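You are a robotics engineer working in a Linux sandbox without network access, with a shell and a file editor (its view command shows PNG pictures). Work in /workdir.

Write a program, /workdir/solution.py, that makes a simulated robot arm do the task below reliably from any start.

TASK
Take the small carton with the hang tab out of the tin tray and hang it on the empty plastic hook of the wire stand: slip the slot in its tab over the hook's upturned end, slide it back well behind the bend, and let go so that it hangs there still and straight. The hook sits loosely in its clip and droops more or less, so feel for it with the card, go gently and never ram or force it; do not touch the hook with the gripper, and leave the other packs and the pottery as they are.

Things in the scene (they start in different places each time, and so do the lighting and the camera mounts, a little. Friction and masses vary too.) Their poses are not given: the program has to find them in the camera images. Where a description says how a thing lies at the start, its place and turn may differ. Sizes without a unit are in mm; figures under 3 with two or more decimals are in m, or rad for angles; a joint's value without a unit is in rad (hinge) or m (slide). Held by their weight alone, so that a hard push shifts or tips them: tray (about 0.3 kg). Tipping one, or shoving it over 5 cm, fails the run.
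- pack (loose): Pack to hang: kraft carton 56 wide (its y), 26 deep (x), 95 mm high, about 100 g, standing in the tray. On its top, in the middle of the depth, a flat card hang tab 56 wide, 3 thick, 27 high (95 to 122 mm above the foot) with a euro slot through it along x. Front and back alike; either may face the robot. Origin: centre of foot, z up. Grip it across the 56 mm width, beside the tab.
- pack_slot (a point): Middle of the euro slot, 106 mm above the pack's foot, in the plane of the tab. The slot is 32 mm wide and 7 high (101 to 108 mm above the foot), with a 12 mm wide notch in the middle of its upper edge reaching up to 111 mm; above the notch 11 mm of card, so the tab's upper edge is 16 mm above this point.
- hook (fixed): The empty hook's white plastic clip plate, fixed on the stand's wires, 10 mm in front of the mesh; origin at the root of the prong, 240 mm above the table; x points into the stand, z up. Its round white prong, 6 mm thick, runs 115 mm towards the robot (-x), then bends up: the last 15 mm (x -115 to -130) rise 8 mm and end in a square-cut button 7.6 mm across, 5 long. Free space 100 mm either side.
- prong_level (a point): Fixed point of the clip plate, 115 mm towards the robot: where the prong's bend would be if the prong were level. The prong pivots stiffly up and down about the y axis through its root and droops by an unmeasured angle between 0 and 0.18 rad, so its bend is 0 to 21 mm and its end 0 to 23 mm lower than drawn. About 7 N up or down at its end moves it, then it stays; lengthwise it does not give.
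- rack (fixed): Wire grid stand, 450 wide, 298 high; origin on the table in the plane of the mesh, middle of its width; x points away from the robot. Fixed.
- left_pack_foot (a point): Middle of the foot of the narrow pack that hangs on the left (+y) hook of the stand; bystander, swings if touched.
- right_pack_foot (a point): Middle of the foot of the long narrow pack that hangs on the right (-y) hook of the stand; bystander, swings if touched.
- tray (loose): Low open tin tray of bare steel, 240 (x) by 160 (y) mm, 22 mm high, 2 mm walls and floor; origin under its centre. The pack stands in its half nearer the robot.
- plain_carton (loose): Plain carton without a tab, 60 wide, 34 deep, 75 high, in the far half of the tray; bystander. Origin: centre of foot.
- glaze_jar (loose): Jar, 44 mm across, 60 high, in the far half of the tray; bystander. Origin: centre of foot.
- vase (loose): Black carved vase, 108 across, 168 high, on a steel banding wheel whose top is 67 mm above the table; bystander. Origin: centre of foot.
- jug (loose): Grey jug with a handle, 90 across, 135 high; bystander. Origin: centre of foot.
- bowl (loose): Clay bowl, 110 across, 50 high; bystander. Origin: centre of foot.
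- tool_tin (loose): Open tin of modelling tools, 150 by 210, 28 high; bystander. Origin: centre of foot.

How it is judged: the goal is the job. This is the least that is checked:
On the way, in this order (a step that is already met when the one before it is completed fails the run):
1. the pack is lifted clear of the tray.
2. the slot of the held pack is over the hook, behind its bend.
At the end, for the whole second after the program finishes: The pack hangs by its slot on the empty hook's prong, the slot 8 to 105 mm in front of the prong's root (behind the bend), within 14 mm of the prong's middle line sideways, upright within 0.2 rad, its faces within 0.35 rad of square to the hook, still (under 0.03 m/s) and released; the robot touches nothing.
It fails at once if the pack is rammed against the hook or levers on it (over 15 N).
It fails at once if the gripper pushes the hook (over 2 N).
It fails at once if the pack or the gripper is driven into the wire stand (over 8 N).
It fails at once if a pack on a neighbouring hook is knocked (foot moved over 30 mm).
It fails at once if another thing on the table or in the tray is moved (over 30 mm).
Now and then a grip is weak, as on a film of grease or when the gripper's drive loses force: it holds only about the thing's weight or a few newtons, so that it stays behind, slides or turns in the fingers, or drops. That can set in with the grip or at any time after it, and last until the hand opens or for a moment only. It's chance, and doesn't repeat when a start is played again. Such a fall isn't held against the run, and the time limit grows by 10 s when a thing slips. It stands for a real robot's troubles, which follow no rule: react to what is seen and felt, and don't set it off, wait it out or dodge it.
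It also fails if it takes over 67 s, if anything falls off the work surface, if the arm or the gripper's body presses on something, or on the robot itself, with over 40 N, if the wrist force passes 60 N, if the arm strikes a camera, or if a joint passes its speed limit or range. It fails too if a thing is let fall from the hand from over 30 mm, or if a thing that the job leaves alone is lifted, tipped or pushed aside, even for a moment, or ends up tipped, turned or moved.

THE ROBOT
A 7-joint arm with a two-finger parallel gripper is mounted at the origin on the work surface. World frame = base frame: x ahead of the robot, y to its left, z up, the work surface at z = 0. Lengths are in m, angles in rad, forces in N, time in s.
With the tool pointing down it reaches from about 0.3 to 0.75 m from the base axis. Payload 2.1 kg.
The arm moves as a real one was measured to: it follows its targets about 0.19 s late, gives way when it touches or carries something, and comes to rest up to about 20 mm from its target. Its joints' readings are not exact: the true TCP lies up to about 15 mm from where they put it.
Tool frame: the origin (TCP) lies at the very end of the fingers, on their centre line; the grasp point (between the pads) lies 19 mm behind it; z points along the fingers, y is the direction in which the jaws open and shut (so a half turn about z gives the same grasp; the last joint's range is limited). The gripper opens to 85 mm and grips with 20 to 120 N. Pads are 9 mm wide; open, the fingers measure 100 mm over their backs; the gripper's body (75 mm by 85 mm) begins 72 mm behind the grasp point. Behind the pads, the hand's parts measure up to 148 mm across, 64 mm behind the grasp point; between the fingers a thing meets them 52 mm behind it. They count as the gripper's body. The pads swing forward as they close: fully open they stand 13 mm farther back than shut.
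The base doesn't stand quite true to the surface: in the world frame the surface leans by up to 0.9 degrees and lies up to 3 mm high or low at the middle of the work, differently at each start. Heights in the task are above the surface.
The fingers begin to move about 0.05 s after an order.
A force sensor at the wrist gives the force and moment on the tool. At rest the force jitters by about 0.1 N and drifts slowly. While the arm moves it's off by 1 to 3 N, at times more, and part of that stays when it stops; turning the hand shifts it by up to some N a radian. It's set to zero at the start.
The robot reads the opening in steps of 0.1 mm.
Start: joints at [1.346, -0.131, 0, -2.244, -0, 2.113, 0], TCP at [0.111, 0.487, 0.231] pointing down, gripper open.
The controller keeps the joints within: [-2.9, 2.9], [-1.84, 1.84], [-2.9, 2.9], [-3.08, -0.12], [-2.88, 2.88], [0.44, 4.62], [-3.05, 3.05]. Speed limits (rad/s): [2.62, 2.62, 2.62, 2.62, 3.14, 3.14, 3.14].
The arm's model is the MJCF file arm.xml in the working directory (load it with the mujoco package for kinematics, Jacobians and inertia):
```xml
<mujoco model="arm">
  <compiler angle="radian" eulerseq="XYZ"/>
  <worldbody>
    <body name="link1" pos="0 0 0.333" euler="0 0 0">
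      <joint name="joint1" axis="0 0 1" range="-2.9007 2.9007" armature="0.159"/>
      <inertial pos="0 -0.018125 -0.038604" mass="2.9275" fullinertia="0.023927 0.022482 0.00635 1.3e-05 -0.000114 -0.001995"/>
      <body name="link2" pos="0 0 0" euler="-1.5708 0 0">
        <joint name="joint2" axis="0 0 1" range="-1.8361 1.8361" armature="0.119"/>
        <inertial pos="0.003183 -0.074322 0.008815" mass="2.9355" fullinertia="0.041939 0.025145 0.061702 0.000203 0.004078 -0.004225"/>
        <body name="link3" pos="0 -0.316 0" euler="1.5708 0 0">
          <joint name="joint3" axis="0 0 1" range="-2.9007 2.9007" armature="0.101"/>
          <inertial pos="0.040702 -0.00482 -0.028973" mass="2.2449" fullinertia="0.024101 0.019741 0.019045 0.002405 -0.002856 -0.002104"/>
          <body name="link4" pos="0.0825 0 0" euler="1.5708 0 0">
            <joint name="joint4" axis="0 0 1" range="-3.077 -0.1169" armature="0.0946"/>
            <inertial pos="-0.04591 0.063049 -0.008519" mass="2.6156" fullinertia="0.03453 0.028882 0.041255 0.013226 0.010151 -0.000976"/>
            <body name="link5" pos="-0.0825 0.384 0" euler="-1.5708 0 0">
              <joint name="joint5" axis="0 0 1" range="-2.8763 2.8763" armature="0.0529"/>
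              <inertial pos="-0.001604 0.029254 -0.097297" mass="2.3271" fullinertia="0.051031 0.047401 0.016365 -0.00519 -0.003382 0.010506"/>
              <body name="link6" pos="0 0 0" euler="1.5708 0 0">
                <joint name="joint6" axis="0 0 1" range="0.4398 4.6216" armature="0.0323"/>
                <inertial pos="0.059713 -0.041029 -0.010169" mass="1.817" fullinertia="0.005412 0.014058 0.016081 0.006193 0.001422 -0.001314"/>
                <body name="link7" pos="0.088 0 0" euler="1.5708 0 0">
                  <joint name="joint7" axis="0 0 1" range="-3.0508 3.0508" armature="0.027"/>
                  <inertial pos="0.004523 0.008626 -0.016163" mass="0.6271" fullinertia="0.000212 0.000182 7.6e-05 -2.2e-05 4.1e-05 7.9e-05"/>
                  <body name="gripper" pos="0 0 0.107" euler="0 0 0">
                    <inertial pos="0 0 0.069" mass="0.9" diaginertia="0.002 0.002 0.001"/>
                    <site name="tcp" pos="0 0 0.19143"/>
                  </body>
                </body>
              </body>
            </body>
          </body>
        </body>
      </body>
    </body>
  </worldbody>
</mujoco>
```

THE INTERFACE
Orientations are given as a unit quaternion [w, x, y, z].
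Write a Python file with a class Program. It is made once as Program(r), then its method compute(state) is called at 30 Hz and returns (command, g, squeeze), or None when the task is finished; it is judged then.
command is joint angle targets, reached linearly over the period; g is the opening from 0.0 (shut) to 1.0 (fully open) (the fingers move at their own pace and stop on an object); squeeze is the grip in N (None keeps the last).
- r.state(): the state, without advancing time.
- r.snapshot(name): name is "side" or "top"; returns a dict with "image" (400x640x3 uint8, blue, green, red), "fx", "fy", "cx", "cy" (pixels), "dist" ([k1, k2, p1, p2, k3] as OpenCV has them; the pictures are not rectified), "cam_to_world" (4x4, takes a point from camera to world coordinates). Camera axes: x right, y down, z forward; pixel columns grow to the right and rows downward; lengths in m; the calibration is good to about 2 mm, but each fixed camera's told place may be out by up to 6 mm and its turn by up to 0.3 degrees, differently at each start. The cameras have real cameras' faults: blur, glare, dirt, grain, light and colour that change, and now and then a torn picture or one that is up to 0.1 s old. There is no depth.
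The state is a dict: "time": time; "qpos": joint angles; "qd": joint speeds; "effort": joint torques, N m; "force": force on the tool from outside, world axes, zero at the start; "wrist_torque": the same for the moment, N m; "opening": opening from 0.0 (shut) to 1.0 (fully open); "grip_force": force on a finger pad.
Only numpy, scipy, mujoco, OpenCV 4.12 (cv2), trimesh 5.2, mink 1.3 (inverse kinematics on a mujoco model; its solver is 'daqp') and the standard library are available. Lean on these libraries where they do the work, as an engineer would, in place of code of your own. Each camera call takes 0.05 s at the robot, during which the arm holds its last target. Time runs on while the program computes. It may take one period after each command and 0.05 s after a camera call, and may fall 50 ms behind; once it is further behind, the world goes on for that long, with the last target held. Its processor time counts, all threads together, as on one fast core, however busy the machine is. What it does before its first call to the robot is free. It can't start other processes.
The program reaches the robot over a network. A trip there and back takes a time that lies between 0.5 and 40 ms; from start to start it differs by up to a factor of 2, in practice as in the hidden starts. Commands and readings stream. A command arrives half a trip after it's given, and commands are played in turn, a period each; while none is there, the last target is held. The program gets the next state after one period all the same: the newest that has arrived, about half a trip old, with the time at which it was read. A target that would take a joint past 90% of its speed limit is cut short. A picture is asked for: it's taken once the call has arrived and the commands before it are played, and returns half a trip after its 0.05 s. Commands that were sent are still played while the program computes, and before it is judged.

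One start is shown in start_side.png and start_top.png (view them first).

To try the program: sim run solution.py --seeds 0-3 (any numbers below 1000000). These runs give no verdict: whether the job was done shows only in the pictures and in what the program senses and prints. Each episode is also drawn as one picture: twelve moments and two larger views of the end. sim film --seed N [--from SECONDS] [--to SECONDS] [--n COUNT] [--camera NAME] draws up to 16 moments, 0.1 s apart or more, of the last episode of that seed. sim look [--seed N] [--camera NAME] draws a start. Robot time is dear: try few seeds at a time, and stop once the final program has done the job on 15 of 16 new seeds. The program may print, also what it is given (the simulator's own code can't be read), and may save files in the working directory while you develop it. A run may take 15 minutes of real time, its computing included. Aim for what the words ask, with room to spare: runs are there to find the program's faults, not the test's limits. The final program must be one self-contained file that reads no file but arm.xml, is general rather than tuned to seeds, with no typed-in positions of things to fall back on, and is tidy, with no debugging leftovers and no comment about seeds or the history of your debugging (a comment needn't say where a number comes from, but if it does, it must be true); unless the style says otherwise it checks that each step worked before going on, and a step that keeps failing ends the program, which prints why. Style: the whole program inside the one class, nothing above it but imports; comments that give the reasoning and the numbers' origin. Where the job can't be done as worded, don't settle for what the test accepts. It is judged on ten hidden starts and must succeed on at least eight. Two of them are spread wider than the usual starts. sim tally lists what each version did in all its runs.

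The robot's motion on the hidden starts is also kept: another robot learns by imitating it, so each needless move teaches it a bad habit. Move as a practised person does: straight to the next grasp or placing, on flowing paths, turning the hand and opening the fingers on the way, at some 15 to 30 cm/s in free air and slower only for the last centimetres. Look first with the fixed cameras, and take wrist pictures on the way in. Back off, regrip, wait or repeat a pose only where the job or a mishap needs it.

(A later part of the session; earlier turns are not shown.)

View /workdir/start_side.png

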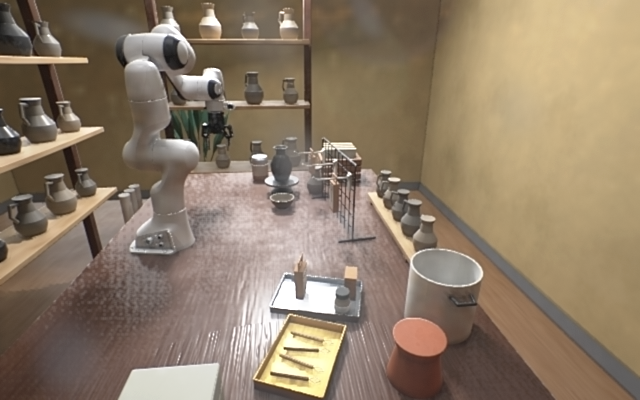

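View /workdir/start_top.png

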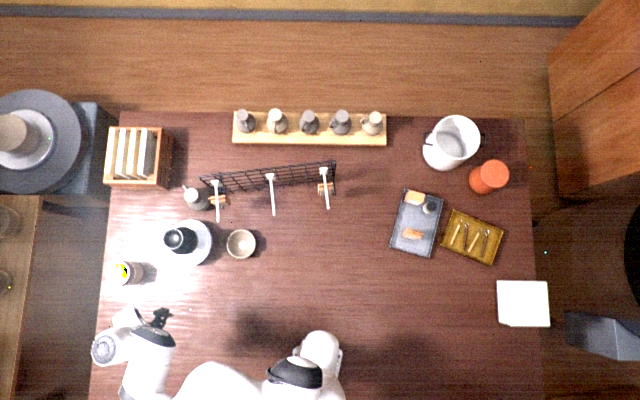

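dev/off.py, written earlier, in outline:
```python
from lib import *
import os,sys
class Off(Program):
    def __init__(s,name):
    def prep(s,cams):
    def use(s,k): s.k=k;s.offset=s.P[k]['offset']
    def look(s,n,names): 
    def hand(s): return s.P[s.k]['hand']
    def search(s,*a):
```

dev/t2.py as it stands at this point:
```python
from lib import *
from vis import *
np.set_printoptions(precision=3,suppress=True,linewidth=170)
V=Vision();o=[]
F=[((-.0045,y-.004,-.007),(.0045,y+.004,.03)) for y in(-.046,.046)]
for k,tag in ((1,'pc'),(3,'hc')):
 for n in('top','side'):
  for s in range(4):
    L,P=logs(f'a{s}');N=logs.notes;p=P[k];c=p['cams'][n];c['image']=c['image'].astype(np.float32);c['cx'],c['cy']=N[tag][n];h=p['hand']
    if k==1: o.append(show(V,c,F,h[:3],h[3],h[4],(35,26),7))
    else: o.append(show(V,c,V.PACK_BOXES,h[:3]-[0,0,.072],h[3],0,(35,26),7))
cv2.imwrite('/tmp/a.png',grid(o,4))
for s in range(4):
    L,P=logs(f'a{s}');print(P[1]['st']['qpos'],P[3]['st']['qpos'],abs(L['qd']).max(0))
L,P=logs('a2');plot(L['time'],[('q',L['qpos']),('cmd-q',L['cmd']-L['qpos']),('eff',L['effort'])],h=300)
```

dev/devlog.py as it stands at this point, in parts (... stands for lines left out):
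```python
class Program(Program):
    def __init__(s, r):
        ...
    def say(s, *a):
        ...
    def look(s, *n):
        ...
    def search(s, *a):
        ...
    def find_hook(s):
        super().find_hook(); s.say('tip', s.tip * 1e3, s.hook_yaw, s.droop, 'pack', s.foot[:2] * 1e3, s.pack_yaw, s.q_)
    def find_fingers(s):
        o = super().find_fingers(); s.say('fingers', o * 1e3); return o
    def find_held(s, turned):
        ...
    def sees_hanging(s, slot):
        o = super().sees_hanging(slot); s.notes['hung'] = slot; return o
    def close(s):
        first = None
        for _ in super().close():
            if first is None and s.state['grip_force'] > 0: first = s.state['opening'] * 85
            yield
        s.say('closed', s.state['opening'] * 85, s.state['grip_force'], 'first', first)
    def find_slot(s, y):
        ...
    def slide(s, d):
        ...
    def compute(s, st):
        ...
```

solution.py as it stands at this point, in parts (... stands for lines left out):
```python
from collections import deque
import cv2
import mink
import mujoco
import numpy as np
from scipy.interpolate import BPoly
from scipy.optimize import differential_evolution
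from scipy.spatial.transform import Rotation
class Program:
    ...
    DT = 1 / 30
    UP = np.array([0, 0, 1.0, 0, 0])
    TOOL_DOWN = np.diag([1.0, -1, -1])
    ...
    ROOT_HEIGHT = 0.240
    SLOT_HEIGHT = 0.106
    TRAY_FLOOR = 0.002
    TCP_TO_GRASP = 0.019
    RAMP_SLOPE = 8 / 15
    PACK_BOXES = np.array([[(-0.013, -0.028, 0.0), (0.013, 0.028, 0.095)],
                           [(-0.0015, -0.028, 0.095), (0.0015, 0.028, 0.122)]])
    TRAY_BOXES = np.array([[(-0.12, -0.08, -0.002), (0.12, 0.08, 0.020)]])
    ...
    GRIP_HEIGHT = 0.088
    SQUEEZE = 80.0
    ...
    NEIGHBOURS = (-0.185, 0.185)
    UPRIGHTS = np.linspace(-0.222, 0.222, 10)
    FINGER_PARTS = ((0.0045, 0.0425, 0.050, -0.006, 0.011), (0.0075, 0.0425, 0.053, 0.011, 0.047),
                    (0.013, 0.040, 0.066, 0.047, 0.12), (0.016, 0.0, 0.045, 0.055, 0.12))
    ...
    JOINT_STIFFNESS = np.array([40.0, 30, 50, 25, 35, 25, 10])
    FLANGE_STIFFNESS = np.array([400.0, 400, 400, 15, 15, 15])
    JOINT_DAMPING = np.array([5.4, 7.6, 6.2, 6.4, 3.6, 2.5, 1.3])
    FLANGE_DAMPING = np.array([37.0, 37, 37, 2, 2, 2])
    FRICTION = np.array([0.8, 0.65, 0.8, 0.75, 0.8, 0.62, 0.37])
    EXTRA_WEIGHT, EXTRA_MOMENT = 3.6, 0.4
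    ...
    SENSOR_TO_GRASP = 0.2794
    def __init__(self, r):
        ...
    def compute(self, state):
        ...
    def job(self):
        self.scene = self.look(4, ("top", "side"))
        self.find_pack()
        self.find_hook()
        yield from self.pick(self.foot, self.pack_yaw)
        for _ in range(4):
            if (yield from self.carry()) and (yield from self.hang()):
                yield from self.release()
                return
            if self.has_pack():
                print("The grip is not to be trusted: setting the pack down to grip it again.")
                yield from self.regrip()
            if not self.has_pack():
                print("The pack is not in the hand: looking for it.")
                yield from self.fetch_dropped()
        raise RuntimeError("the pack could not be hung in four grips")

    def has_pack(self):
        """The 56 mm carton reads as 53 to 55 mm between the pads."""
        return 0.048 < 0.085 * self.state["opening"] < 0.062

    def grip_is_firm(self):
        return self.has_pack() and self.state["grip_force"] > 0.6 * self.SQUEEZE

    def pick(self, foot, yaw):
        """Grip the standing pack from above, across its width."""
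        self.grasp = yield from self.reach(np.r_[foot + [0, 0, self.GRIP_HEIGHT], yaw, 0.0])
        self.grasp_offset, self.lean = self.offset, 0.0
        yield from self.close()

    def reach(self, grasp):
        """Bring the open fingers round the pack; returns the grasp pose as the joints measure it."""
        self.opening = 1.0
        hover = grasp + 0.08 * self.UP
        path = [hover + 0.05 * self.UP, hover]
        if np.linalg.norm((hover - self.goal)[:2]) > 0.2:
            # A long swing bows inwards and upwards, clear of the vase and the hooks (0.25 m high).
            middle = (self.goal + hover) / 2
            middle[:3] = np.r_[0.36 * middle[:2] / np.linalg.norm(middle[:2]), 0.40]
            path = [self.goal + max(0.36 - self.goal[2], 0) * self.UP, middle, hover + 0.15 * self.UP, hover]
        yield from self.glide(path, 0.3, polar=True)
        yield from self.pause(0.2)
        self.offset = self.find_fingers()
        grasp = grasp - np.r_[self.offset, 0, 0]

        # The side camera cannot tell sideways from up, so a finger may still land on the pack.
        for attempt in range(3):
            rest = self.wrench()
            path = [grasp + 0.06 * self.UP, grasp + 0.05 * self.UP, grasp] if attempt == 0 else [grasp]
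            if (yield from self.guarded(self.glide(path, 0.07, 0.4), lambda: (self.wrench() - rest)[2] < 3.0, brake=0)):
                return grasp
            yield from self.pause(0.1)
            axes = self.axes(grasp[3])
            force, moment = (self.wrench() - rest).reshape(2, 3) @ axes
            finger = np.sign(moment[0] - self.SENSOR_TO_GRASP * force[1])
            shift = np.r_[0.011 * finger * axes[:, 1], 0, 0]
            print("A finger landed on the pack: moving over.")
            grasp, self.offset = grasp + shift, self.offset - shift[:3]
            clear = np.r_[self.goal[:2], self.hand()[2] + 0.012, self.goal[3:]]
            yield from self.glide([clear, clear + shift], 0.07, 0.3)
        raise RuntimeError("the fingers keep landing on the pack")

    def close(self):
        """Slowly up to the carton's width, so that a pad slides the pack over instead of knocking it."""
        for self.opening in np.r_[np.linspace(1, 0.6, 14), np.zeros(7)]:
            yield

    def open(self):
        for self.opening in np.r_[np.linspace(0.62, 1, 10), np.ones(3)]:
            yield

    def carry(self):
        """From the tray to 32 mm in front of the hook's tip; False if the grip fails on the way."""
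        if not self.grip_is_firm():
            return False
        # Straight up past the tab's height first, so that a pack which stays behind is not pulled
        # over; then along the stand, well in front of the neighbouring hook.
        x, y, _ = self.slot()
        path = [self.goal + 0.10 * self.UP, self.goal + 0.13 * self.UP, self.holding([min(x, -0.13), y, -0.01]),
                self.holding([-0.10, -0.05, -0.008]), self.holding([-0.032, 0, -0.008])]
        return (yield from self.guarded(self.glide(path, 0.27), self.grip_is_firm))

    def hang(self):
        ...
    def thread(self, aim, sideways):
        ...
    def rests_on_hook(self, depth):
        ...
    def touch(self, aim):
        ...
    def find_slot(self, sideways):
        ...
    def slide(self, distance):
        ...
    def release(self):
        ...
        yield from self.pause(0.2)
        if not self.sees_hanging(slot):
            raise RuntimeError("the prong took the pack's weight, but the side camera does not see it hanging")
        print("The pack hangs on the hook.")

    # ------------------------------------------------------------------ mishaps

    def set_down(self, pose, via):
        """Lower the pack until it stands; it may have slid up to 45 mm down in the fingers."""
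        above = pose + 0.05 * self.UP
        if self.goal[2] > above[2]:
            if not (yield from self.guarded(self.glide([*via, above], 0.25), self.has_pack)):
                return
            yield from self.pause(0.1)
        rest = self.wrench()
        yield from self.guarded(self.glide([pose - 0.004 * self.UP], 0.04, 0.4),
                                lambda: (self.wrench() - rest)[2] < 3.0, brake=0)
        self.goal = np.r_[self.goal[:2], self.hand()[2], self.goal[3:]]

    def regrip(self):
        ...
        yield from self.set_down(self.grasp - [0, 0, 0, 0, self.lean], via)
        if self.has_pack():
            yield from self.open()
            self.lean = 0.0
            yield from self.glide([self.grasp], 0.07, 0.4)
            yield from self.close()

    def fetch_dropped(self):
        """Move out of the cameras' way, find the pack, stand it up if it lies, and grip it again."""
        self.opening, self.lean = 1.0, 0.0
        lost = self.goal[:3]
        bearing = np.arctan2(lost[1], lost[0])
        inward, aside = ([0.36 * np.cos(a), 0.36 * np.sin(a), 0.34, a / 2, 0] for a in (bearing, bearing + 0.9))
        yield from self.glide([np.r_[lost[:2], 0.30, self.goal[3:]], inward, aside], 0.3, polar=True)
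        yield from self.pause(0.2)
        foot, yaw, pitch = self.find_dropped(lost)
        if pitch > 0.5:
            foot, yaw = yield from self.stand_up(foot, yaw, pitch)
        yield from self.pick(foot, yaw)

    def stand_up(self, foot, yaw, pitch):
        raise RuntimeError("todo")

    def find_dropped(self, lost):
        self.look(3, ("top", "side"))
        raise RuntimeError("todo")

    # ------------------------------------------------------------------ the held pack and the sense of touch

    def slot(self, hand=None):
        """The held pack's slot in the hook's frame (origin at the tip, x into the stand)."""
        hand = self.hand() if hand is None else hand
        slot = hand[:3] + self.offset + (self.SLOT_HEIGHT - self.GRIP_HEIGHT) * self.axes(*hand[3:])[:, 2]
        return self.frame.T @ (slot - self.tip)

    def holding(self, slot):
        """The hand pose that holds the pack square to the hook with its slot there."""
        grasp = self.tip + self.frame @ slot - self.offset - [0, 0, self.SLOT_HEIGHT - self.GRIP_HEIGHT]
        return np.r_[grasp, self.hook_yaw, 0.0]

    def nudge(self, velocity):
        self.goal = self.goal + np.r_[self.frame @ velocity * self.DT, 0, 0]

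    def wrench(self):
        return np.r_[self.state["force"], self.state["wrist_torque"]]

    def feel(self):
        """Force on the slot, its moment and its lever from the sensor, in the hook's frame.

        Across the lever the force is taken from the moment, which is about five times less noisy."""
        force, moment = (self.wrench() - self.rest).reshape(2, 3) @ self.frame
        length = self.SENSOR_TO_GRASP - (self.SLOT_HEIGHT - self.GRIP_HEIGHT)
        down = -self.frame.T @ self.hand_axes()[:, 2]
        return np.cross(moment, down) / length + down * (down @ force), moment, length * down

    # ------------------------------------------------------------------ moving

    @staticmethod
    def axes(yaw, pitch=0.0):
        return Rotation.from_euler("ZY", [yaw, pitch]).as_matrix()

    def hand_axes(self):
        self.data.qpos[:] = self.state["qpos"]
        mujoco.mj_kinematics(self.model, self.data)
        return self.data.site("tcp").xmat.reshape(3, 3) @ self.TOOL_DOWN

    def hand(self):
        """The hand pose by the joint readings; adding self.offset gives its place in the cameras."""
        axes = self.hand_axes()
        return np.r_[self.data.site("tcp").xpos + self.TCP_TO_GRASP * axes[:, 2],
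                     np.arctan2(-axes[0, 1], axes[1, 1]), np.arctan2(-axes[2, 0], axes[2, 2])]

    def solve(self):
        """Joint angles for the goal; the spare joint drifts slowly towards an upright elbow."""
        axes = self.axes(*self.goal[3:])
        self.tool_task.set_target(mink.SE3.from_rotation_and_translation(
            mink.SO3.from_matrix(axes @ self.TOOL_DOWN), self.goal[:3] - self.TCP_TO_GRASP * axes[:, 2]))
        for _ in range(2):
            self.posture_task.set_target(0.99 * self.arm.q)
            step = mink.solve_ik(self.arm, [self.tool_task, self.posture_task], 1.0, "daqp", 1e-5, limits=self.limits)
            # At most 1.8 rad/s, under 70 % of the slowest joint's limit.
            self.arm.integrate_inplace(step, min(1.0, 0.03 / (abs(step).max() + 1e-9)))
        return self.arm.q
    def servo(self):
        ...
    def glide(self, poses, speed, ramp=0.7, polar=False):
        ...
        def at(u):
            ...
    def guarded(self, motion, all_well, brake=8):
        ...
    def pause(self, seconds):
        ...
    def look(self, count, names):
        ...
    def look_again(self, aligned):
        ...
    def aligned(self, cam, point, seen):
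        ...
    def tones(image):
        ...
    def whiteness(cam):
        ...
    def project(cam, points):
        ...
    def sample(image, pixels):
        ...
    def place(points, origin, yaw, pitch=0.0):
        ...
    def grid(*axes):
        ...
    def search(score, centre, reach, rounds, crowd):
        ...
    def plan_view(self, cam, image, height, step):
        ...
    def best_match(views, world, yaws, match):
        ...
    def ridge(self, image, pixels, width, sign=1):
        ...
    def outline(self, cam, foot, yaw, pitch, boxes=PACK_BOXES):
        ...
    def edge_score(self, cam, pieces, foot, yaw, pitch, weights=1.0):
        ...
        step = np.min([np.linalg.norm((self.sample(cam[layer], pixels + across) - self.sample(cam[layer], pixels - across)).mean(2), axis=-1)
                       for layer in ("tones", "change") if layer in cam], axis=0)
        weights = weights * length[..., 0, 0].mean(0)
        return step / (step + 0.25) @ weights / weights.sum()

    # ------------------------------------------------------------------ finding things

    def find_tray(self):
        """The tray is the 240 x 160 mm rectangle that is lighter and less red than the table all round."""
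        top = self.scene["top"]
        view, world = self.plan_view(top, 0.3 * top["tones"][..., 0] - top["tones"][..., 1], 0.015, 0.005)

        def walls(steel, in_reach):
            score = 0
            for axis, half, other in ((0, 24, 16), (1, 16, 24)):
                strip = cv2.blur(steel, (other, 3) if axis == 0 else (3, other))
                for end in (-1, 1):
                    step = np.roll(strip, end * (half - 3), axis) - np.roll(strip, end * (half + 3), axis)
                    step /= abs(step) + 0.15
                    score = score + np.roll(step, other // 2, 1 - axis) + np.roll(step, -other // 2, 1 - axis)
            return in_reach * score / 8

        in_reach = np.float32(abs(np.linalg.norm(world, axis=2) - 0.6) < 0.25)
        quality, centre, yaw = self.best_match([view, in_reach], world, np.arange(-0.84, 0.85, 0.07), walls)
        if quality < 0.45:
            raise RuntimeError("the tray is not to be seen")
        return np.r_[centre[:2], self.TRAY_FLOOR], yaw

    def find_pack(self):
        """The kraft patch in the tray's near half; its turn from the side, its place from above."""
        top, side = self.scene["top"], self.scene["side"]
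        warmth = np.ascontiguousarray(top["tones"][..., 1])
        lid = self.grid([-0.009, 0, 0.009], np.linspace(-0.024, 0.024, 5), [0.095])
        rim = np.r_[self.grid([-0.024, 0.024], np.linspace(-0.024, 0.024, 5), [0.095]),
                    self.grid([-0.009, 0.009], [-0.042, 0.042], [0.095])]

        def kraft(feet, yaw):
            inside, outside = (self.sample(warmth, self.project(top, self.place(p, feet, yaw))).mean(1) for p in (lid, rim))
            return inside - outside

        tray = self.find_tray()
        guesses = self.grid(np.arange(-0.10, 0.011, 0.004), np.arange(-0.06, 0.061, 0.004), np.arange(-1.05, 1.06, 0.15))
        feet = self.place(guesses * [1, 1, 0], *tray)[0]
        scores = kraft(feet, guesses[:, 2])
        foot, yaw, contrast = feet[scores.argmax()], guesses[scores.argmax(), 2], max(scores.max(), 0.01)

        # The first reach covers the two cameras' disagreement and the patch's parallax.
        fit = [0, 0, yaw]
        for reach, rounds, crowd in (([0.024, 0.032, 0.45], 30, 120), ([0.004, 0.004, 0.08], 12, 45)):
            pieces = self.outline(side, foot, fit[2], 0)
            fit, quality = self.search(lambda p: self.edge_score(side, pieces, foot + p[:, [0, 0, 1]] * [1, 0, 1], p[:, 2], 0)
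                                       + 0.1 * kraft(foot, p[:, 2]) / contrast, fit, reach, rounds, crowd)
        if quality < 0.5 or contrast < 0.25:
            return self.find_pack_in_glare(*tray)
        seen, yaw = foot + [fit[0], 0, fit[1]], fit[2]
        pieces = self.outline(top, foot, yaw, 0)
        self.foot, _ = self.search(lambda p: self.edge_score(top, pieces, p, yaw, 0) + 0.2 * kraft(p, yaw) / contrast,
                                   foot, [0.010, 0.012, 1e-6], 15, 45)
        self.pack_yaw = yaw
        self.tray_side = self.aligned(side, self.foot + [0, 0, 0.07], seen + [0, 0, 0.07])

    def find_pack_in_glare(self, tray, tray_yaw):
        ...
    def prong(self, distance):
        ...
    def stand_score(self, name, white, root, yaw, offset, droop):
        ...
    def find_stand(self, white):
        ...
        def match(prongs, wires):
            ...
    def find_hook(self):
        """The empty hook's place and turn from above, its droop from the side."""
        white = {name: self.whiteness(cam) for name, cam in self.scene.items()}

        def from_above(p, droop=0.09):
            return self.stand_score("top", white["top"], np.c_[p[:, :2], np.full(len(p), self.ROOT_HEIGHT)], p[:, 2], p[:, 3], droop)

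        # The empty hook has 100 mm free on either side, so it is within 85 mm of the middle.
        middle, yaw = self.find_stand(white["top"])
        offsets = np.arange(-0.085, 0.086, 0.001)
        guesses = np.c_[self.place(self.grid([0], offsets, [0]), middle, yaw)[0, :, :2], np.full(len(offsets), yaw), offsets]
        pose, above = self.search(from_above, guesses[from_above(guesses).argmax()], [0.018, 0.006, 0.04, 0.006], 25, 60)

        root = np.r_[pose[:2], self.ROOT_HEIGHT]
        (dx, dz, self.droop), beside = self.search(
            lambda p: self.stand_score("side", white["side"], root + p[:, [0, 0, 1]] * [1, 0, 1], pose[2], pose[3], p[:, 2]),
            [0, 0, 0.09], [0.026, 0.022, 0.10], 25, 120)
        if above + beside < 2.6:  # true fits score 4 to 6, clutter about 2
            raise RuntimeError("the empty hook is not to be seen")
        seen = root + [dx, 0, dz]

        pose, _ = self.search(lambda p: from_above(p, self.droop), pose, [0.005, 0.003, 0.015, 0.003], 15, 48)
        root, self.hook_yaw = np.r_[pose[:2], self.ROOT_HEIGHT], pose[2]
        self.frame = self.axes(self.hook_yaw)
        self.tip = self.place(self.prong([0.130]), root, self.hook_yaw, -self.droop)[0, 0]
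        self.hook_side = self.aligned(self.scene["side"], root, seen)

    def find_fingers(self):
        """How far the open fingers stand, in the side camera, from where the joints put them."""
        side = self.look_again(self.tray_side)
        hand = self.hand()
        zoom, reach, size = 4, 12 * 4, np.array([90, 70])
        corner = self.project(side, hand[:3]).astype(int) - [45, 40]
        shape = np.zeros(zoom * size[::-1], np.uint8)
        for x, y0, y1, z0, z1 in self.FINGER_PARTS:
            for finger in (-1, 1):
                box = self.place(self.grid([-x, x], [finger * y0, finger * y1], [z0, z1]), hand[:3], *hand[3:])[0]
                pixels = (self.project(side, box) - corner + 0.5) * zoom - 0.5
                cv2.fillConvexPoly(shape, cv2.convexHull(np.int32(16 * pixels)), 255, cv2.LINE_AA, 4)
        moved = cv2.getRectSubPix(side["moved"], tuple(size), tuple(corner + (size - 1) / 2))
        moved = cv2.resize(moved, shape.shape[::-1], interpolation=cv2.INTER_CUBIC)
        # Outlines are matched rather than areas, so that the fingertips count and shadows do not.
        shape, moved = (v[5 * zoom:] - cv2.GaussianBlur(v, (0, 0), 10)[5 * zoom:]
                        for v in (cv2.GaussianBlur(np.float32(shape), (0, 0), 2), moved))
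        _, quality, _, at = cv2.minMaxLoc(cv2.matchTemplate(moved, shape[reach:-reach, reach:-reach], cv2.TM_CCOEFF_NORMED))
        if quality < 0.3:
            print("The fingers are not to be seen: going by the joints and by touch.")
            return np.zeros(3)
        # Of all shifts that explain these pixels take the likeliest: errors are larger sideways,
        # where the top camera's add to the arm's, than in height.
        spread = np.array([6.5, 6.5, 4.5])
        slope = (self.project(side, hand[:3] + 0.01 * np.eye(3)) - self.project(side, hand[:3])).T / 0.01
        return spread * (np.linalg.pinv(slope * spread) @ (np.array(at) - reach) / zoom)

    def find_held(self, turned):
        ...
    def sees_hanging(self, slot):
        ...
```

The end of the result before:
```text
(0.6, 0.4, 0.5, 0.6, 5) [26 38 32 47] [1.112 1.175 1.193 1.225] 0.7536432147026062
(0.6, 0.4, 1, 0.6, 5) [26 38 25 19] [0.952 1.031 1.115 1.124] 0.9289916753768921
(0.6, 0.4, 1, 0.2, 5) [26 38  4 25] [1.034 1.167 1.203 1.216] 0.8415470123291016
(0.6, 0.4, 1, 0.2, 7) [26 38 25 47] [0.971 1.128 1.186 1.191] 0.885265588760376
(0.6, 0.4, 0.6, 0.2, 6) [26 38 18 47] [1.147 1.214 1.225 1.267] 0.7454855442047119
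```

```bash
cd /workdir; python - <<'E'
s=open('solution.py').read()
def rep(a,b):
    global s
    assert s.count(a)==1,a
    s=s.replace(a,b)
def between(a,b,new):
    global s
    i=s.index(a);j=s.index(b,i);s=s[:i]+new+s[j:]
between("    def find_tray(self)","    def find_pack(self)",'''    def find_tray(self):
        """The tray is the 240 x 160 mm rectangle that is lighter and less red than the table all round.

        Being flat, it falls on the same spot of the plan from both cameras, unlike the pots."""
        views = []
        for name, light in (("top", 0.6), ("side", 0.2)):
            tones = self.scene[name]["tones"]
            view, world = self.plan_view(self.scene[name], light * tones[..., 0] - tones[..., 1], 0.015, 0.005)
            views.append(view)
        in_reach = np.float32(abs(np.linalg.norm(world, axis=2) - 0.6) < 0.25)

        def walls(steel, gap):
            score = 0
            for axis, half, other in ((0, 24, 16), (1, 16, 24)):
                strip = cv2.blur(steel, (other, 2) if axis == 0 else (2, other))
                for end in (-1, 1):
                    step = np.roll(strip, end * (half - gap), axis) - np.roll(strip, end * (half + gap), axis)
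                    step /= abs(step) + 0.4
                    score = score + np.roll(step, other // 2, 1 - axis) + np.roll(step, -other // 2, 1 - axis)
            return score / 8

        quality, centre, yaw = self.best_match([*views, in_reach], world, np.arange(-0.84, 0.85, 0.07),
                                               lambda top, side, mask: mask * (walls(top, 2) + 0.4 * walls(side, 6)))
        if quality < 0.4:
            raise RuntimeError("the tray is not to be seen")
        return np.r_[centre[:2], self.TRAY_FLOOR], yaw

''')
between("    def fetch_dropped(self)","    # ------------------------------------------------------------------ the held",'''    def fetch_dropped(self):
        """Move out of the cameras' way, find the pack, and grip it again standing in the tray."""
        self.opening = 1.0
        lost = self.goal[:3]
        bearing = np.arctan2(lost[1], lost[0])
        inward, aside = ([0.36 * np.cos(a), 0.36 * np.sin(a), 0.34, a / 2, 0] for a in (bearing, bearing + 0.9))
        yield from self.glide([np.r_[lost[:2], 0.30, self.goal[3:]], inward, aside], 0.3, polar=True)
        yield from self.pause(0.2)
        centre, yaw, posture = self.find_dropped(lost)
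        # Within 110 mm of the hooks' tips an upright wrist would strike them.
        x, y, _ = self.frame.T @ (centre - self.tip)
        clearance = -x if y > self.NEIGHBOURS[0] - self.hook_offset - 0.12 else np.inf
        if posture == "standing" and clearance > 0.11:
            foot = np.r_[centre[:2], self.TRAY_FLOOR]
        elif clearance > (0.0 if posture == "standing" else 0.08):
            foot, yaw = yield from self.stand_in_tray(centre, yaw, posture)
        else:
            raise RuntimeError("the pack lies under the hooks, where the hand cannot reach it safely")
        yield from self.pick(foot, yaw)

    def stand_in_tray(self, centre, yaw, posture):
        """Take the pack with a slanted hand and stand it where it first stood; returns its foot and yaw."""
        home = np.arctan2(self.foot[1], self.foot[0])
        if posture == "standing":
            # Leaning towards the robot, the wrist stays clear of the hooks.
            height, pitch = 0.07, -0.6
            grasp = np.r_[centre[:2], height, yaw, pitch]
            stand = np.r_[self.foot + [0, 0, height], self.pack_yaw, pitch]
        else:
            # The quarter turn is shared: 0.45 rad of slant here, the rest where there is room for it,
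            # with the wrist on the side away from the stand. The last joint has a blind sector.
            height, bearing = 0.06, np.arctan2(centre[1], centre[0])
            yaw = bearing + np.clip((yaw - bearing + np.pi) % (2 * np.pi) - np.pi, -2.85, 2.85)
            grasp = np.r_[centre + (height - 0.0475) * self.axes(yaw)[:, 0] + [0, 0, 0.007], yaw, 0.45]
            stand = np.r_[self.foot + [0, 0, height], home + 1.2, 0.45 - np.pi / 2]
        width = 0.026 if posture == "on edge" else 0.056
        yield from self.reach(grasp)
        yield from self.close(width)
        if not self.has_pack(width):
            raise RuntimeError("the dropped pack could not be gripped")
        stand[:3] -= self.offset
        back = np.r_[self.axes(*grasp[3:])[:, 2], 0, 0] if posture == "standing" else self.UP
        yield from self.set_down(stand, [self.goal + 0.16 * back, stand + 0.17 * self.UP], width)
        if not self.has_pack(width):
            raise RuntimeError("the pack was dropped again on the way to the tray")
        yield from self.open(width)
        back = np.r_[self.axes(*stand[3:])[:, 2], 0, 0]
        yield from self.glide([self.goal + 0.08 * back, np.r_[self.goal[:2], 0.2, stand[3], 0] + 0.04 * back], 0.25)
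        return self.foot, stand[3] - np.pi / 2 * (posture == "on edge")

''')
rep('''    def has_pack(self):
        """The 56 mm carton reads as 53 to 55 mm between the pads."""
        return 0.048 < 0.085 * self.state["opening"] < 0.062''','''    def has_pack(self, width=0.056):
        """Squeezed, the carton reads 1 to 3 mm under its width."""
        return -0.008 < 0.085 * self.state["opening"] - width < 0.006''')
between("    def close(self)","    def carry(self)",'''    def close(self, width=0.056):
        """Slowly up to the carton's width, so that a pad slides the pack over instead of knocking it."""
        for self.opening in np.r_[np.arange(1, (width - 0.005) / 0.085, -0.03), np.zeros(7)]:
            yield

    def open(self, width=0.056):
        for self.opening in np.r_[np.arange((width - 0.003) / 0.085, 1, 0.04), np.ones(3)]:
            yield

''')
rep("def set_down(self, pose, via):","def set_down(self, pose, via, width=0.056):")
rep("self.glide([*via, above], 0.25), self.has_pack))","self.glide([*via, above], 0.25), lambda: self.has_pack(width)))")
rep("root, self.hook_yaw = np.r_[pose[:2], self.ROOT_HEIGHT], pose[2]","root, self.hook_yaw, self.hook_offset = np.r_[pose[:2], self.ROOT_HEIGHT], pose[2], pose[3]")
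rep('''        hover = grasp + 0.08 * self.UP
        path = [hover + 0.05 * self.UP, hover]''','''        back = np.r_[self.axes(*grasp[3:])[:, 2], 0, 0]
        hover = grasp + 0.075 * back
        path = [hover + 0.05 * back, hover]''')
rep("middle, hover + 0.15 * self.UP, hover]","middle, hover + 0.15 * back, hover]")
rep("[grasp + 0.06 * self.UP, grasp + 0.05 * self.UP, grasp] if","[grasp + 0.06 * back, grasp + 0.05 * back, grasp] if")
s+='''
    def find_dropped(self, lost):
        """The middle of the dropped carton, its yaw (lying: towards the tab) and its posture."""
        top, side = self.look_again(self.scene["top"]), self.look_again(self.tray_side)

        # A pack that stayed behind has hardly changed the picture, so it is sought by its edges alone.
        plain = {key: value for key, value in side.items() if key != "change"}
        pieces = self.outline(side, self.foot, self.pack_yaw, 0)
        fit, quality = self.search(lambda p: self.edge_score(plain, pieces, self.foot + p * [1, 1, 0], p[:, 2], 0),
                                   [0, 0, self.pack_yaw], [0.012, 0.016, 0.25], 20, 60)
        if quality > 0.8 * self.edge_score(self.tray_side, pieces, self.foot, self.pack_yaw, 0)[0]:
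            return self.foot + [fit[0], fit[1], 0.0475], fit[2], "standing"

        # Otherwise it is near one of the strongest new patches from above: lighter than the table
        # was there, or redder than the tray.
        new = np.maximum(cv2.blur(top["change"], (3, 3))[..., :2].max(axis=2), 0)
        view, world = self.plan_view(top, np.tanh(new), 0.04, 0.005)
        patch = (cv2.blur(view, (8, 8)) - cv2.blur(view, (30, 30))) * (np.linalg.norm(world[..., :2] - lost[:2], axis=2) < 0.22)
        fits = []
        for _ in range(3):
            spot = world[np.unravel_index(patch.argmax(), patch.shape)]
            patch[np.linalg.norm(world - spot, axis=2) < 0.06] = 0
            fits += [self.fit_dropped(top, side, spot, posture) for posture in ("standing", "flat", "on edge")]
        quality, *found = max(fits, key=lambda fit: fit[0])
        if quality < 0.7:
            raise RuntimeError("the dropped pack is not to be seen")
        return found

    def fit_dropped(self, top, side, spot, posture):
        """The best fit of the pack in one posture near a spot: quality, middle, yaw, posture."""
        boxes = (self.PACK_BOXES[..., [1, 0, 2]] if posture == "on edge" else self.PACK_BOXES) - [0, 0, 0.0475]
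        pitch, height = (0.0, 0.0475) if posture == "standing" else (np.pi / 2, boxes[0, 1, 0])
        spot = np.r_[spot[:2], height]

        def match(cam, centres, yaws, near_yaw):
            return self.edge_score(cam, self.outline(cam, spot, near_yaw, pitch, boxes), centres, yaws, pitch)

        centres = spot + self.grid(*2 * [np.arange(-0.036, 0.037, 0.006)], [0])
        yaws = np.arange(-1.5, 1.6, 0.2) if posture == "standing" else np.arange(-np.pi, np.pi, 0.2)
        scores = np.array([match(top, centres, yaw, yaw) + 0.5 * match(side, centres, yaw, yaw) for yaw in yaws])
        turn, at = np.unravel_index(scores.argmax(), scores.shape)
        fits = []
        # Lying, it looks much the same end for end. The side camera is allowed a few mm more error here.
        for yaw in yaws[turn] + np.array([0.0] if posture == "standing" else [0.0, np.pi]):
            outlines = [self.outline(cam, spot, yaw, pitch, boxes) for cam in (top, side)]

            def both(p):
                centre = centres[at] + p[:, :3] * [1, 1, 0]
                return (self.edge_score(top, outlines[0], centre, p[:, 2], pitch)
                        + self.edge_score(side, outlines[1], centre + p[:, [3, 3, 4]] * [1, 0, 1], p[:, 2], pitch))

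            fit, quality = self.search(both, [0, 0, yaw, 0, 0], [0.015, 0.025, 0.2, 0.005, 0.006], 20, 75)
            fits.append((quality, centres[at] + fit[:3] * [1, 1, 0], fit[2], posture))
        return max(fits, key=lambda fit: fit[0])
'''
open('solution.py','w').write(s)
E
cd dev; cat > t8.py <<'E'
from off import *
import time
from multiprocessing import Pool
def f(n):
    V=Off(n);V.find_pack();k=len(V.P)-1
    while 'top' not in V.P[k]['cams']:k-=1
    V.use(k);L={k:np.array([l[k] for l in V.L]) for k in('opening','goal','grip_force')};i=np.argmax(L['grip_force']>50);i+=np.argmax(L['grip_force'][i:]<1)+8
    log=[];fd=V.fit_dropped
    def g(*a): o=fd(*a);log.append(round(o[0],2));return o
    V.fit_dropped=g;t=time.time();V.q_=[]
    try:c,y,p=V.find_dropped(L['goal'][i,:3])
    except RuntimeError as e: return f'{n} {e} {log}',np.zeros((600,300,3),np.uint8)
    t=time.time()-t;B=(V.PACK_BOXES[...,[1,0,2]] if p=='on edge' else V.PACK_BOXES)-[0,0,.0475];ol=V.outline;V.outline=lambda *a:ol(*a,B)
    return f'{n} {c} {y:.2f} {p} stay {V.q_[0]} {log} {t:.1f}s',np.vstack([over(V,V.look_again(x),c,y,0 if p=='standing' else np.pi/2,(30,30),5) for x in(V.scene['top'],V.tray_side)])
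R=Pool(4).map(f,sys.argv[1:])
for r in R:print(r[0])
cv2.imwrite('/tmp/a.png',grid([r[1] for r in R],4))
E
OMP_NUM_THREADS=1 python t8.py d1{2..9};
```

View /tmp/a.png

```text
d12 [ 0.3   -0.213  0.013] -1.84 flat stay 0.18 [np.float64(0.81), np.float64(1.49), np.float64(1.03), np.float64(0.77), np.float64(0.69), np.float64(0.69), np.float64(0.96), np.float64(1.49), np.float64(1.03)] 6.9s
d13 [ 0.485 -0.148  0.028] -1.57 on edge stay 0.2 [np.float64(0.79), np.float64(0.71), np.float64(0.8), np.float64(0.8), np.float64(0.88), np.float64(1.04), np.float64(0.9), np.float64(0.88), np.float64(1.04)] 7.6s
d14 [ 0.394 -0.172  0.013] 1.65 flat stay 0.26 [np.float64(0.88), np.float64(1.37), np.float64(0.96), np.float64(0.83), np.float64(1.37), np.float64(0.98), np.float64(0.63), np.float64(0.52), np.float64(0.51)] 7.4s
d15 [ 0.457 -0.108  0.048] -0.07 standing stay 0.27 [np.float64(0.62), np.float64(0.56), np.float64(0.55), np.float64(1.2), np.float64(0.69), np.float64(0.76), np.float64(1.14), np.float64(0.75), np.float64(0.77)] 6.6s
d16 [ 0.443 -0.181  0.028] -1.60 on edge stay 0.19 [np.float64(0.96), np.float64(0.92), np.float64(1.32), np.float64(0.86), np.float64(0.92), np.float64(1.32), np.float64(0.4), np.float64(0.37), np.float64(0.39)] 6.5s
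d17 [ 0.378 -0.269  0.028] -1.72 on edge stay 0.16 [np.float64(0.84), np.float64(0.72), np.float64(1.12), np.float64(0.83), np.float64(0.73), np.float64(1.11), np.float64(0.56), np.float64(0.46), np.float64(0.48)] 7.5s
d18 [0.528 0.07  0.048] 0.03 standing stay 0.14 [np.float64(1.19), np.float64(0.6), np.float64(0.82), np.float64(0.41), np.float64(0.37), np.float64(0.39), np.float64(0.4), np.float64(0.37), np.float64(0.36)] 7.8s
d19 [0.476 0.048 0.028] 1.42 on edge stay 0.23 [np.float64(0.94), np.float64(0.68), np.float64(1.13), np.float64(0.45), np.float64(0.33), np.float64(0.3), np.float64(0.85), np.float64(0.68), np.float64(1.13)] 7.0s
```

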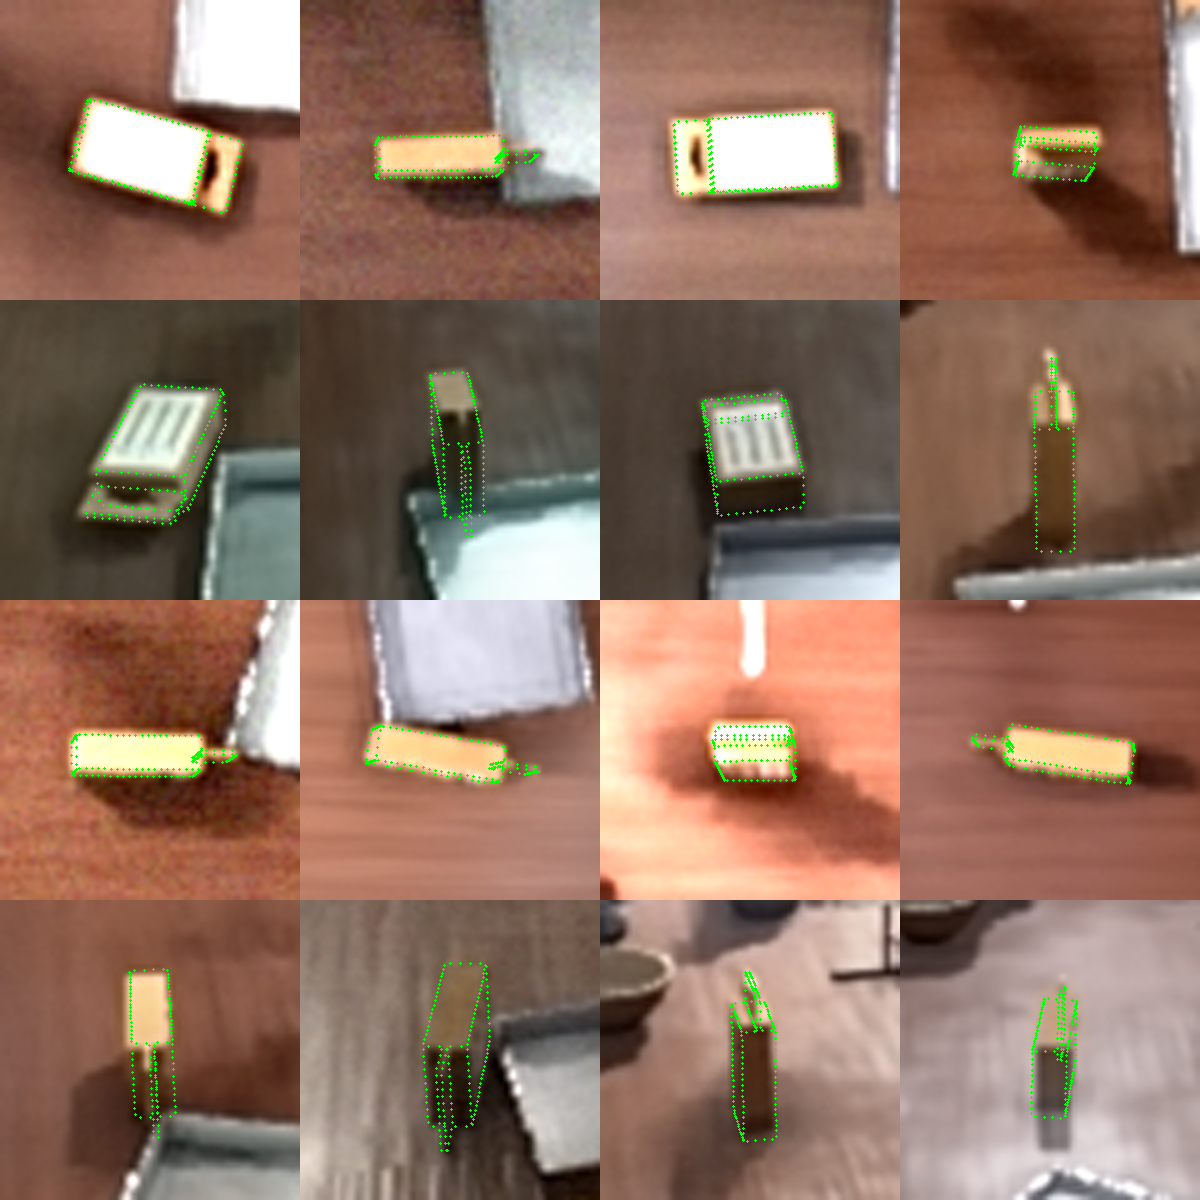

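```bash
cd /workdir; cat > dev/ed.py <<'E'
s=open('/workdir/solution.py').read()
def rep(a,b):
    global s
    assert s.count(a)==1,(s.count(a),a)
    s=s.replace(a,b)
def between(a,b,new):
    global s
    i=s.index(a);j=s.index(b,i);s=s[:i]+new+s[j:]
def save(): open('/workdir/solution.py','w').write(s)
E
cd dev; python - <<'E'
from ed import *
rep('''for posture in ("standing", "flat", "on edge")]
        quality, *found = max(fits, key=lambda fit: fit[0])
        if quality < 0.7:''','''for posture in ("standing", "flat", "on edge")]
            quality, *found = max(fits, key=lambda fit: fit[0])
            if quality > 1.1:  # true fits score 1.0 to 1.5, wrong ones up to 1.0
                break
        if quality < 0.8:''')
rep('''np.arange(-1.5, 1.6, 0.2) if posture == "standing" else np.arange(-np.pi, np.pi, 0.2)
        scores = np.array([match(top, centres, yaw, yaw) + 0.5 * match(side, centres, yaw, yaw) for yaw in yaws])''','''np.arange(-1.5, 1.6, 0.2)
        scores = np.array([self.edge_score(top, self.outline(top, spot, yaw, pitch, boxes), centres, yaw, pitch) for yaw in yaws])''')
between("\n        def match(cam, centres","        centres = spot +","")
rep("[0.015, 0.025, 0.2, 0.005, 0.006], 20, 75)","[0.025, 0.025, 0.2, 0.005, 0.006], 22, 75)")
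rep('''            fits.append((quality, centres[at] + fit[:3] * [1, 1, 0], fit[2], posture))''','''            centre = centres[at] + fit[:3] * [1, 1, 0]
            fits.append((quality, centre, fit[2], posture, self.aligned(side, centre, centre + [fit[3], 0, fit[4]])))''')
rep("quality, middle, yaw, posture.","quality, then as find_dropped.")
rep('its yaw (lying: towards the tab) and its posture."""','its yaw (lying: towards the tab), its posture, and the side view."""')
rep('fit[2], "standing"\n','fit[2], "standing", side\n')
rep("centre, yaw, posture = self.find_dropped","centre, yaw, posture, side = self.find_dropped")
rep("foot, yaw = yield from self.stand_in_tray(centre, yaw, posture)","yaw = yield from self.stand_in_tray(centre, yaw, posture, side)\n            foot, side = self.foot, self.tray_side")
rep("def stand_in_tray(self, centre, yaw, posture):","def stand_in_tray(self, centre, yaw, posture, side):")
rep("returns its foot and yaw.","returns its yaw there.")
rep("return self.foot, stand[3] - np.pi","return stand[3] - np.pi")
rep("yield from self.pick(foot, yaw)","yield from self.pick(foot, yaw, side)")
rep("self.pick(self.foot, self.pack_yaw)","self.pick(self.foot, self.pack_yaw, self.tray_side)")
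rep("def pick(self, foot, yaw):","def pick(self, foot, yaw, side):")
rep("self.GRIP_HEIGHT], yaw, 0.0])","self.GRIP_HEIGHT], yaw, 0.0], side)")
rep("def reach(self, grasp):","def reach(self, grasp, side):")
rep("self.reach(grasp)","self.reach(grasp, side)")
rep("self.offset = self.find_fingers()","self.offset = self.find_fingers(side)")
rep("def find_fingers(self):","def find_fingers(self, before):")
rep("""        side = self.look_again(self.tray_side)
        hand = self.hand()""","""        side = self.look_again(before)
        hand = self.hand()""")
rep("stand = np.r_[self.foot + [0, 0, height], home + 1.2,","stand = np.r_[self.foot + self.axes(home + 1.2) @ [-0.007, 0, height], home + 1.2,")
save()
E
sed -i 's/def find_fingers(s):/def find_fingers(s, b):/; s/super().find_fingers()/super().find_fingers(b)/; s/def close(s):/def close(s, *a):/; s/super().close()/super().close(*a)/' devlog.py
sed -i 's/c,y,p=V.find_dropped/c,y,p,_=V.find_dropped/; s/log.append(round(o\[0\],2))/log.append(round(float(o[0]),2))/' t8.py; OMP_NUM_THREADS=1 python t8.py d1{2..9}
cat > kin.py <<'E'
from off import *
os.chdir('/workdir')
from multiprocessing import Pool
Q0=np.array([1.346,-.131,0,-2.244,0,2.113,0])
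class R:
    def state(s): return dict(qpos=Q0.copy(),force=np.zeros(3),wrist_torque=np.zeros(3),opening=.63,grip_force=80.)
class K(Program):
    def find_fingers(s,b): return np.zeros(3)
    def has_pack(s,w=0): return True
    def find_dropped(s,l): return (*s.drop,None)
    def job(s): yield
def run(V,g):
    err=0;lo=9;n=0;vm=0;clear=9;selfd=9
    for _ in g:
        q0=V.arm.q;q=V.solve();V.state=dict(V.state,qpos=q);n+=1;vm=max(vm,abs(q-q0).max()*30)
        ax=V.hand_axes();h=V.hand();err=max(err,np.linalg.norm(h[:3]-V.goal[:3])+.2*np.linalg.norm(ax-V.axes(*V.goal[3:]))/1.4)
        P=np.array([V.data.body(f'link{i}').xpos for i in(5,7)]+[V.data.body('gripper').xpos]);lo=min(lo,P[:,2].min());selfd=min(selfd,np.hypot(P[:,0],P[:,1]).min())
        pts=np.r_[V.grid([-.016,.016],[-.074,0,.074],[.05,.07]),V.grid([-.04,.04],[-.045,.045],[.075,.12,.2]),V.grid([-.013,.013],[-.04,0,.04],[-.088,0,.034]),[[.085,-.02,.16]]]@ax.T+h[:3]
        pr=np.concatenate([V.tip+V.grid(np.linspace(0,.14,8),[y-V.hook_offset],[0,-.1 if y else 0])@V.frame.T for y in(-.185,.185)])
        clear=min(clear,np.linalg.norm(pts[:,None]-pr,axis=2).min())
    return np.round([err*1e3,vm,n/30,lo,selfd,clear*1e3],2)
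def mk(foot,yaw,tip,hy,off):
    V=K(R());V.foot=np.r_[foot,.002];V.pack_yaw=yaw;V.tip=np.r_[tip,.235];V.hook_yaw=hy;V.frame=V.axes(hy);V.hook_offset=off;V.tray_side=None;V.offset=np.zeros(3);return V
def a(c):
    V=mk(*c);return c,run(V,V.pick(V.foot,V.pack_yaw,None)),run(V,V.carry()),run(V,V.regrip())
def b(c):
    V=mk(c[0],0,(.53,.15),0,0);run(V,V.pick(V.foot,0,None));V.drop=c[1:];return c,run(V,V.fetch_dropped()),run(V,V.carry())
print('err vmax T lowest selfr clear')
for r in Pool(4).map(a,[((.5,-.3),0,(.53,.15),0,0),((.58,-.18),.7,(.46,.1),-.25,.06),((.58,-.2),-.7,(.44,.05),.25,-.06),((.34,-.15),-.8,(.43,.3),.25,0),((.56,-.48),.8,(.62,.3),-.25,0)]):print(*r)
for r in Pool(4).map(b,[(f,np.array(p),y,'flat') for f,p in(((.5,-.33),(.44,-.18,.013)),((.4,-.2),(.33,-.2,.013)),((.48,-.25),(.42,.05,.013))) for y in(-3,-2.4,-1.57,-.7,0,.8,1.57,2.4)]+[((.5,-.3),np.array([.5,.15,.05]),0,'standing')]):print(*r)
E
OMP_NUM_THREADS=1 python kin.py
```

```text
d12 [ 0.3   -0.213  0.013] 4.45 flat stay 0.18 [0.84, 1.49, 1.03] 1.6s
d13 [ 0.485 -0.149  0.028] -1.51 on edge stay 0.2 [0.79, 0.69, 0.87, 0.8, 0.88, 1.03, 0.8, 0.88, 1.03] 4.4s
d14 [ 0.394 -0.171  0.013] 1.64 flat stay 0.26 [0.75, 1.37, 0.94] 1.7s
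d15 [ 0.457 -0.108  0.048] -0.03 standing stay 0.27 [0.62, 0.58, 0.47, 1.19, 0.74, 0.78] 3.2s
d16 [ 0.442 -0.181  0.028] -1.64 on edge stay 0.19 [0.91, 0.92, 1.3] 1.6s
d17 [ 0.378 -0.269  0.028] 4.56 on edge stay 0.16 [0.79, 0.72, 1.12] 1.6s
d18 [0.528 0.071 0.048] 0.03 standing stay 0.14 [1.19, 0.6, 0.82] 1.6s
d19 [0.475 0.048 0.028] 1.40 on edge stay 0.23 [0.94, 0.71, 1.08, 0.46, 0.31, 0.31, 0.85, 0.67, 1.13] 4.6s
err vmax T lowest selfr clear
((0.5, -0.3), 0, (0.53, 0.15), 0, 0) [0.   0.48 6.57 0.26 0.38 4.49] [ 0.    0.77  2.73  0.26  0.36 63.  ] [ 0.    0.7   6.17  0.26  0.35 72.67]
((0.58, -0.18), 0.7, (0.46, 0.1), -0.25, 0.06) [0.   0.48 6.17 0.26 0.38 6.41] [0.   1.07 2.63 0.26 0.28 1.64] [0.   0.97 6.07 0.26 0.28 2.12]
((0.58, -0.2), -0.7, (0.44, 0.05), 0.25, -0.06) [ 0.    0.46  6.5   0.26  0.38 22.18] [ 0.    0.88  2.5   0.26  0.3  26.88] [ 0.    0.84  5.9   0.26  0.29 30.31]
((0.34, -0.15), -0.8, (0.43, 0.3), 0.25, 0) [ 0.    0.67  6.17  0.26  0.28 78.39] [ 0.    0.84  2.9   0.26  0.26 78.53] [ 0.    0.7   6.33  0.26  0.25 92.28]
((0.56, -0.48), 0.8, (0.62, 0.3), -0.25, 0) [ 0.    0.56  7.17  0.26  0.39 36.98] [ 0.    1.03  4.17  0.26  0.38 52.93] [ 0.    0.97  7.73  0.26  0.38 61.08]
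((0.5, -0.33), array([ 0.44 , -0.18 ,  0.013]), -3, 'flat') [  0.28   1.8   34.67   0.12   0.26 115.42] [ 0.02  1.21  2.93  0.26  0.45 61.24]
((0.5, -0.33), array([ 0.44 , -0.18 ,  0.013]), -2.4, 'flat') [  0.04   1.23  31.73   0.11   0.27 111.84] [ 0.02  1.2   2.93  0.26  0.45 61.24]
((0.5, -0.33), array([ 0.44 , -0.18 ,  0.013]), -1.57, 'flat') [ 0.01  1.2  27.93  0.13  0.27 94.37] [ 0.    0.74  2.93  0.26  0.36 61.24]
((0.5, -0.33), array([ 0.44 , -0.18 ,  0.013]), -0.7, 'flat') [ 0.08  1.49 24.57  0.13  0.27 71.05] [ 0.    0.86  2.93  0.26  0.36 61.24]
((0.5, -0.33), array([ 0.44 , -0.18 ,  0.013]), 0, 'flat') [ 0.09  1.53 22.8   0.13  0.27 28.99] [ 0.    0.89  2.93  0.26  0.36 61.24]
((0.5, -0.33), array([ 0.44 , -0.18 ,  0.013]), 0.8, 'flat') [ 0.09  1.53 22.4   0.13  0.27 10.12] [ 0.    0.89  2.93  0.26  0.36 61.24]
((0.5, -0.33), array([ 0.44 , -0.18 ,  0.013]), 1.57, 'flat') [ 0.09  1.53 23.77  0.13  0.27 27.26] [ 0.    0.89  2.93  0.26  0.36 61.24]
((0.5, -0.33), array([ 0.44 , -0.18 ,  0.013]), 2.4, 'flat') [ 3.53  1.8  26.63  0.13  0.24 92.94] [ 0.    0.89  2.93  0.26  0.36 61.24]
((0.4, -0.2), array([ 0.33 , -0.2  ,  0.013]), -3, 'flat') [ 49.64   1.8   34.73   0.1    0.2  134.76] [ 0.01  1.29  2.53  0.26  0.43 68.76]
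((0.4, -0.2), array([ 0.33 , -0.2  ,  0.013]), -2.4, 'flat') [ 44.12   1.8   31.8    0.1    0.27 134.76] [ 0.01  1.29  2.53  0.26  0.43 68.76]
((0.4, -0.2), array([ 0.33 , -0.2  ,  0.013]), -1.57, 'flat') [ 28.71   1.8   27.87   0.1    0.23 126.91] [ 0.01  1.29  2.53  0.26  0.43 68.76]
((0.4, -0.2), array([ 0.33 , -0.2  ,  0.013]), -0.7, 'flat') [  0.1    1.63  24.23   0.13   0.27 106.8 ] [ 0.01  1.26  2.53  0.26  0.34 68.76]
((0.4, -0.2), array([ 0.33 , -0.2  ,  0.013]), 0, 'flat') [ 0.1   1.63 22.1   0.13  0.27 91.59] [ 0.01  1.26  2.53  0.26  0.34 68.76]
((0.4, -0.2), array([ 0.33 , -0.2  ,  0.013]), 0.8, 'flat') [ 0.1   1.62 21.2   0.13  0.27 46.12] [ 0.01  1.26  2.53  0.26  0.34 68.76]
((0.4, -0.2), array([ 0.33 , -0.2  ,  0.013]), 1.57, 'flat') [  0.1    1.61  22.43   0.13   0.26 113.75] [ 0.01  1.26  2.53  0.26  0.34 68.76]
((0.4, -0.2), array([ 0.33 , -0.2  ,  0.013]), 2.4, 'flat') [ 94.05   1.8   25.     0.13   0.18 134.76] [ 0.01  1.26  2.53  0.26  0.34 68.76]
((0.48, -0.25), array([0.42 , 0.05 , 0.013]), -3, 'flat') [24.94  1.8  34.37  0.11  0.22 42.07] [ 0.    1.04  2.67  0.26  0.44 63.96]
((0.48, -0.25), array([0.42 , 0.05 , 0.013]), -2.4, 'flat') [ 3.52  1.8  32.8   0.11  0.24 40.22] [ 0.    1.04  2.67  0.26  0.44 63.96]
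((0.48, -0.25), array([0.42 , 0.05 , 0.013]), -1.57, 'flat') [ 3.52  1.8  29.07  0.11  0.27 35.94] [ 0.    1.04  2.67  0.26  0.44 63.96]
((0.48, -0.25), array([0.42 , 0.05 , 0.013]), -0.7, 'flat') [ 0.01  1.24 25.97  0.13  0.27 15.51] [ 0.    0.85  2.67  0.26  0.36 63.96]
((0.48, -0.25), array([0.42 , 0.05 , 0.013]), 0, 'flat') [ 0.11  1.63 24.4   0.13  0.27 21.51] [ 0.01  1.1   2.67  0.26  0.36 63.96]
((0.48, -0.25), array([0.42 , 0.05 , 0.013]), 0.8, 'flat') [ 0.11  1.63 24.    0.13  0.27 27.24] [ 0.01  1.1   2.67  0.26  0.36 63.96]
((0.48, -0.25), array([0.42 , 0.05 , 0.013]), 1.57, 'flat') [ 0.11  1.63 25.1   0.13  0.27 37.96] [ 0.01  1.1   2.67  0.26  0.36 63.96]
((0.48, -0.25), array([0.42 , 0.05 , 0.013]), 2.4, 'flat') [ 0.11  1.62 27.5   0.13  0.27 37.65] [ 0.01  1.09  2.67  0.26  0.36 63.96]
((0.5, -0.3), array([0.5 , 0.15, 0.05]), 0, 'standing') [55.02  1.8  23.6   0.21  0.24 43.45] [51.71  1.05  2.73  0.26  0.45 63.49]
```

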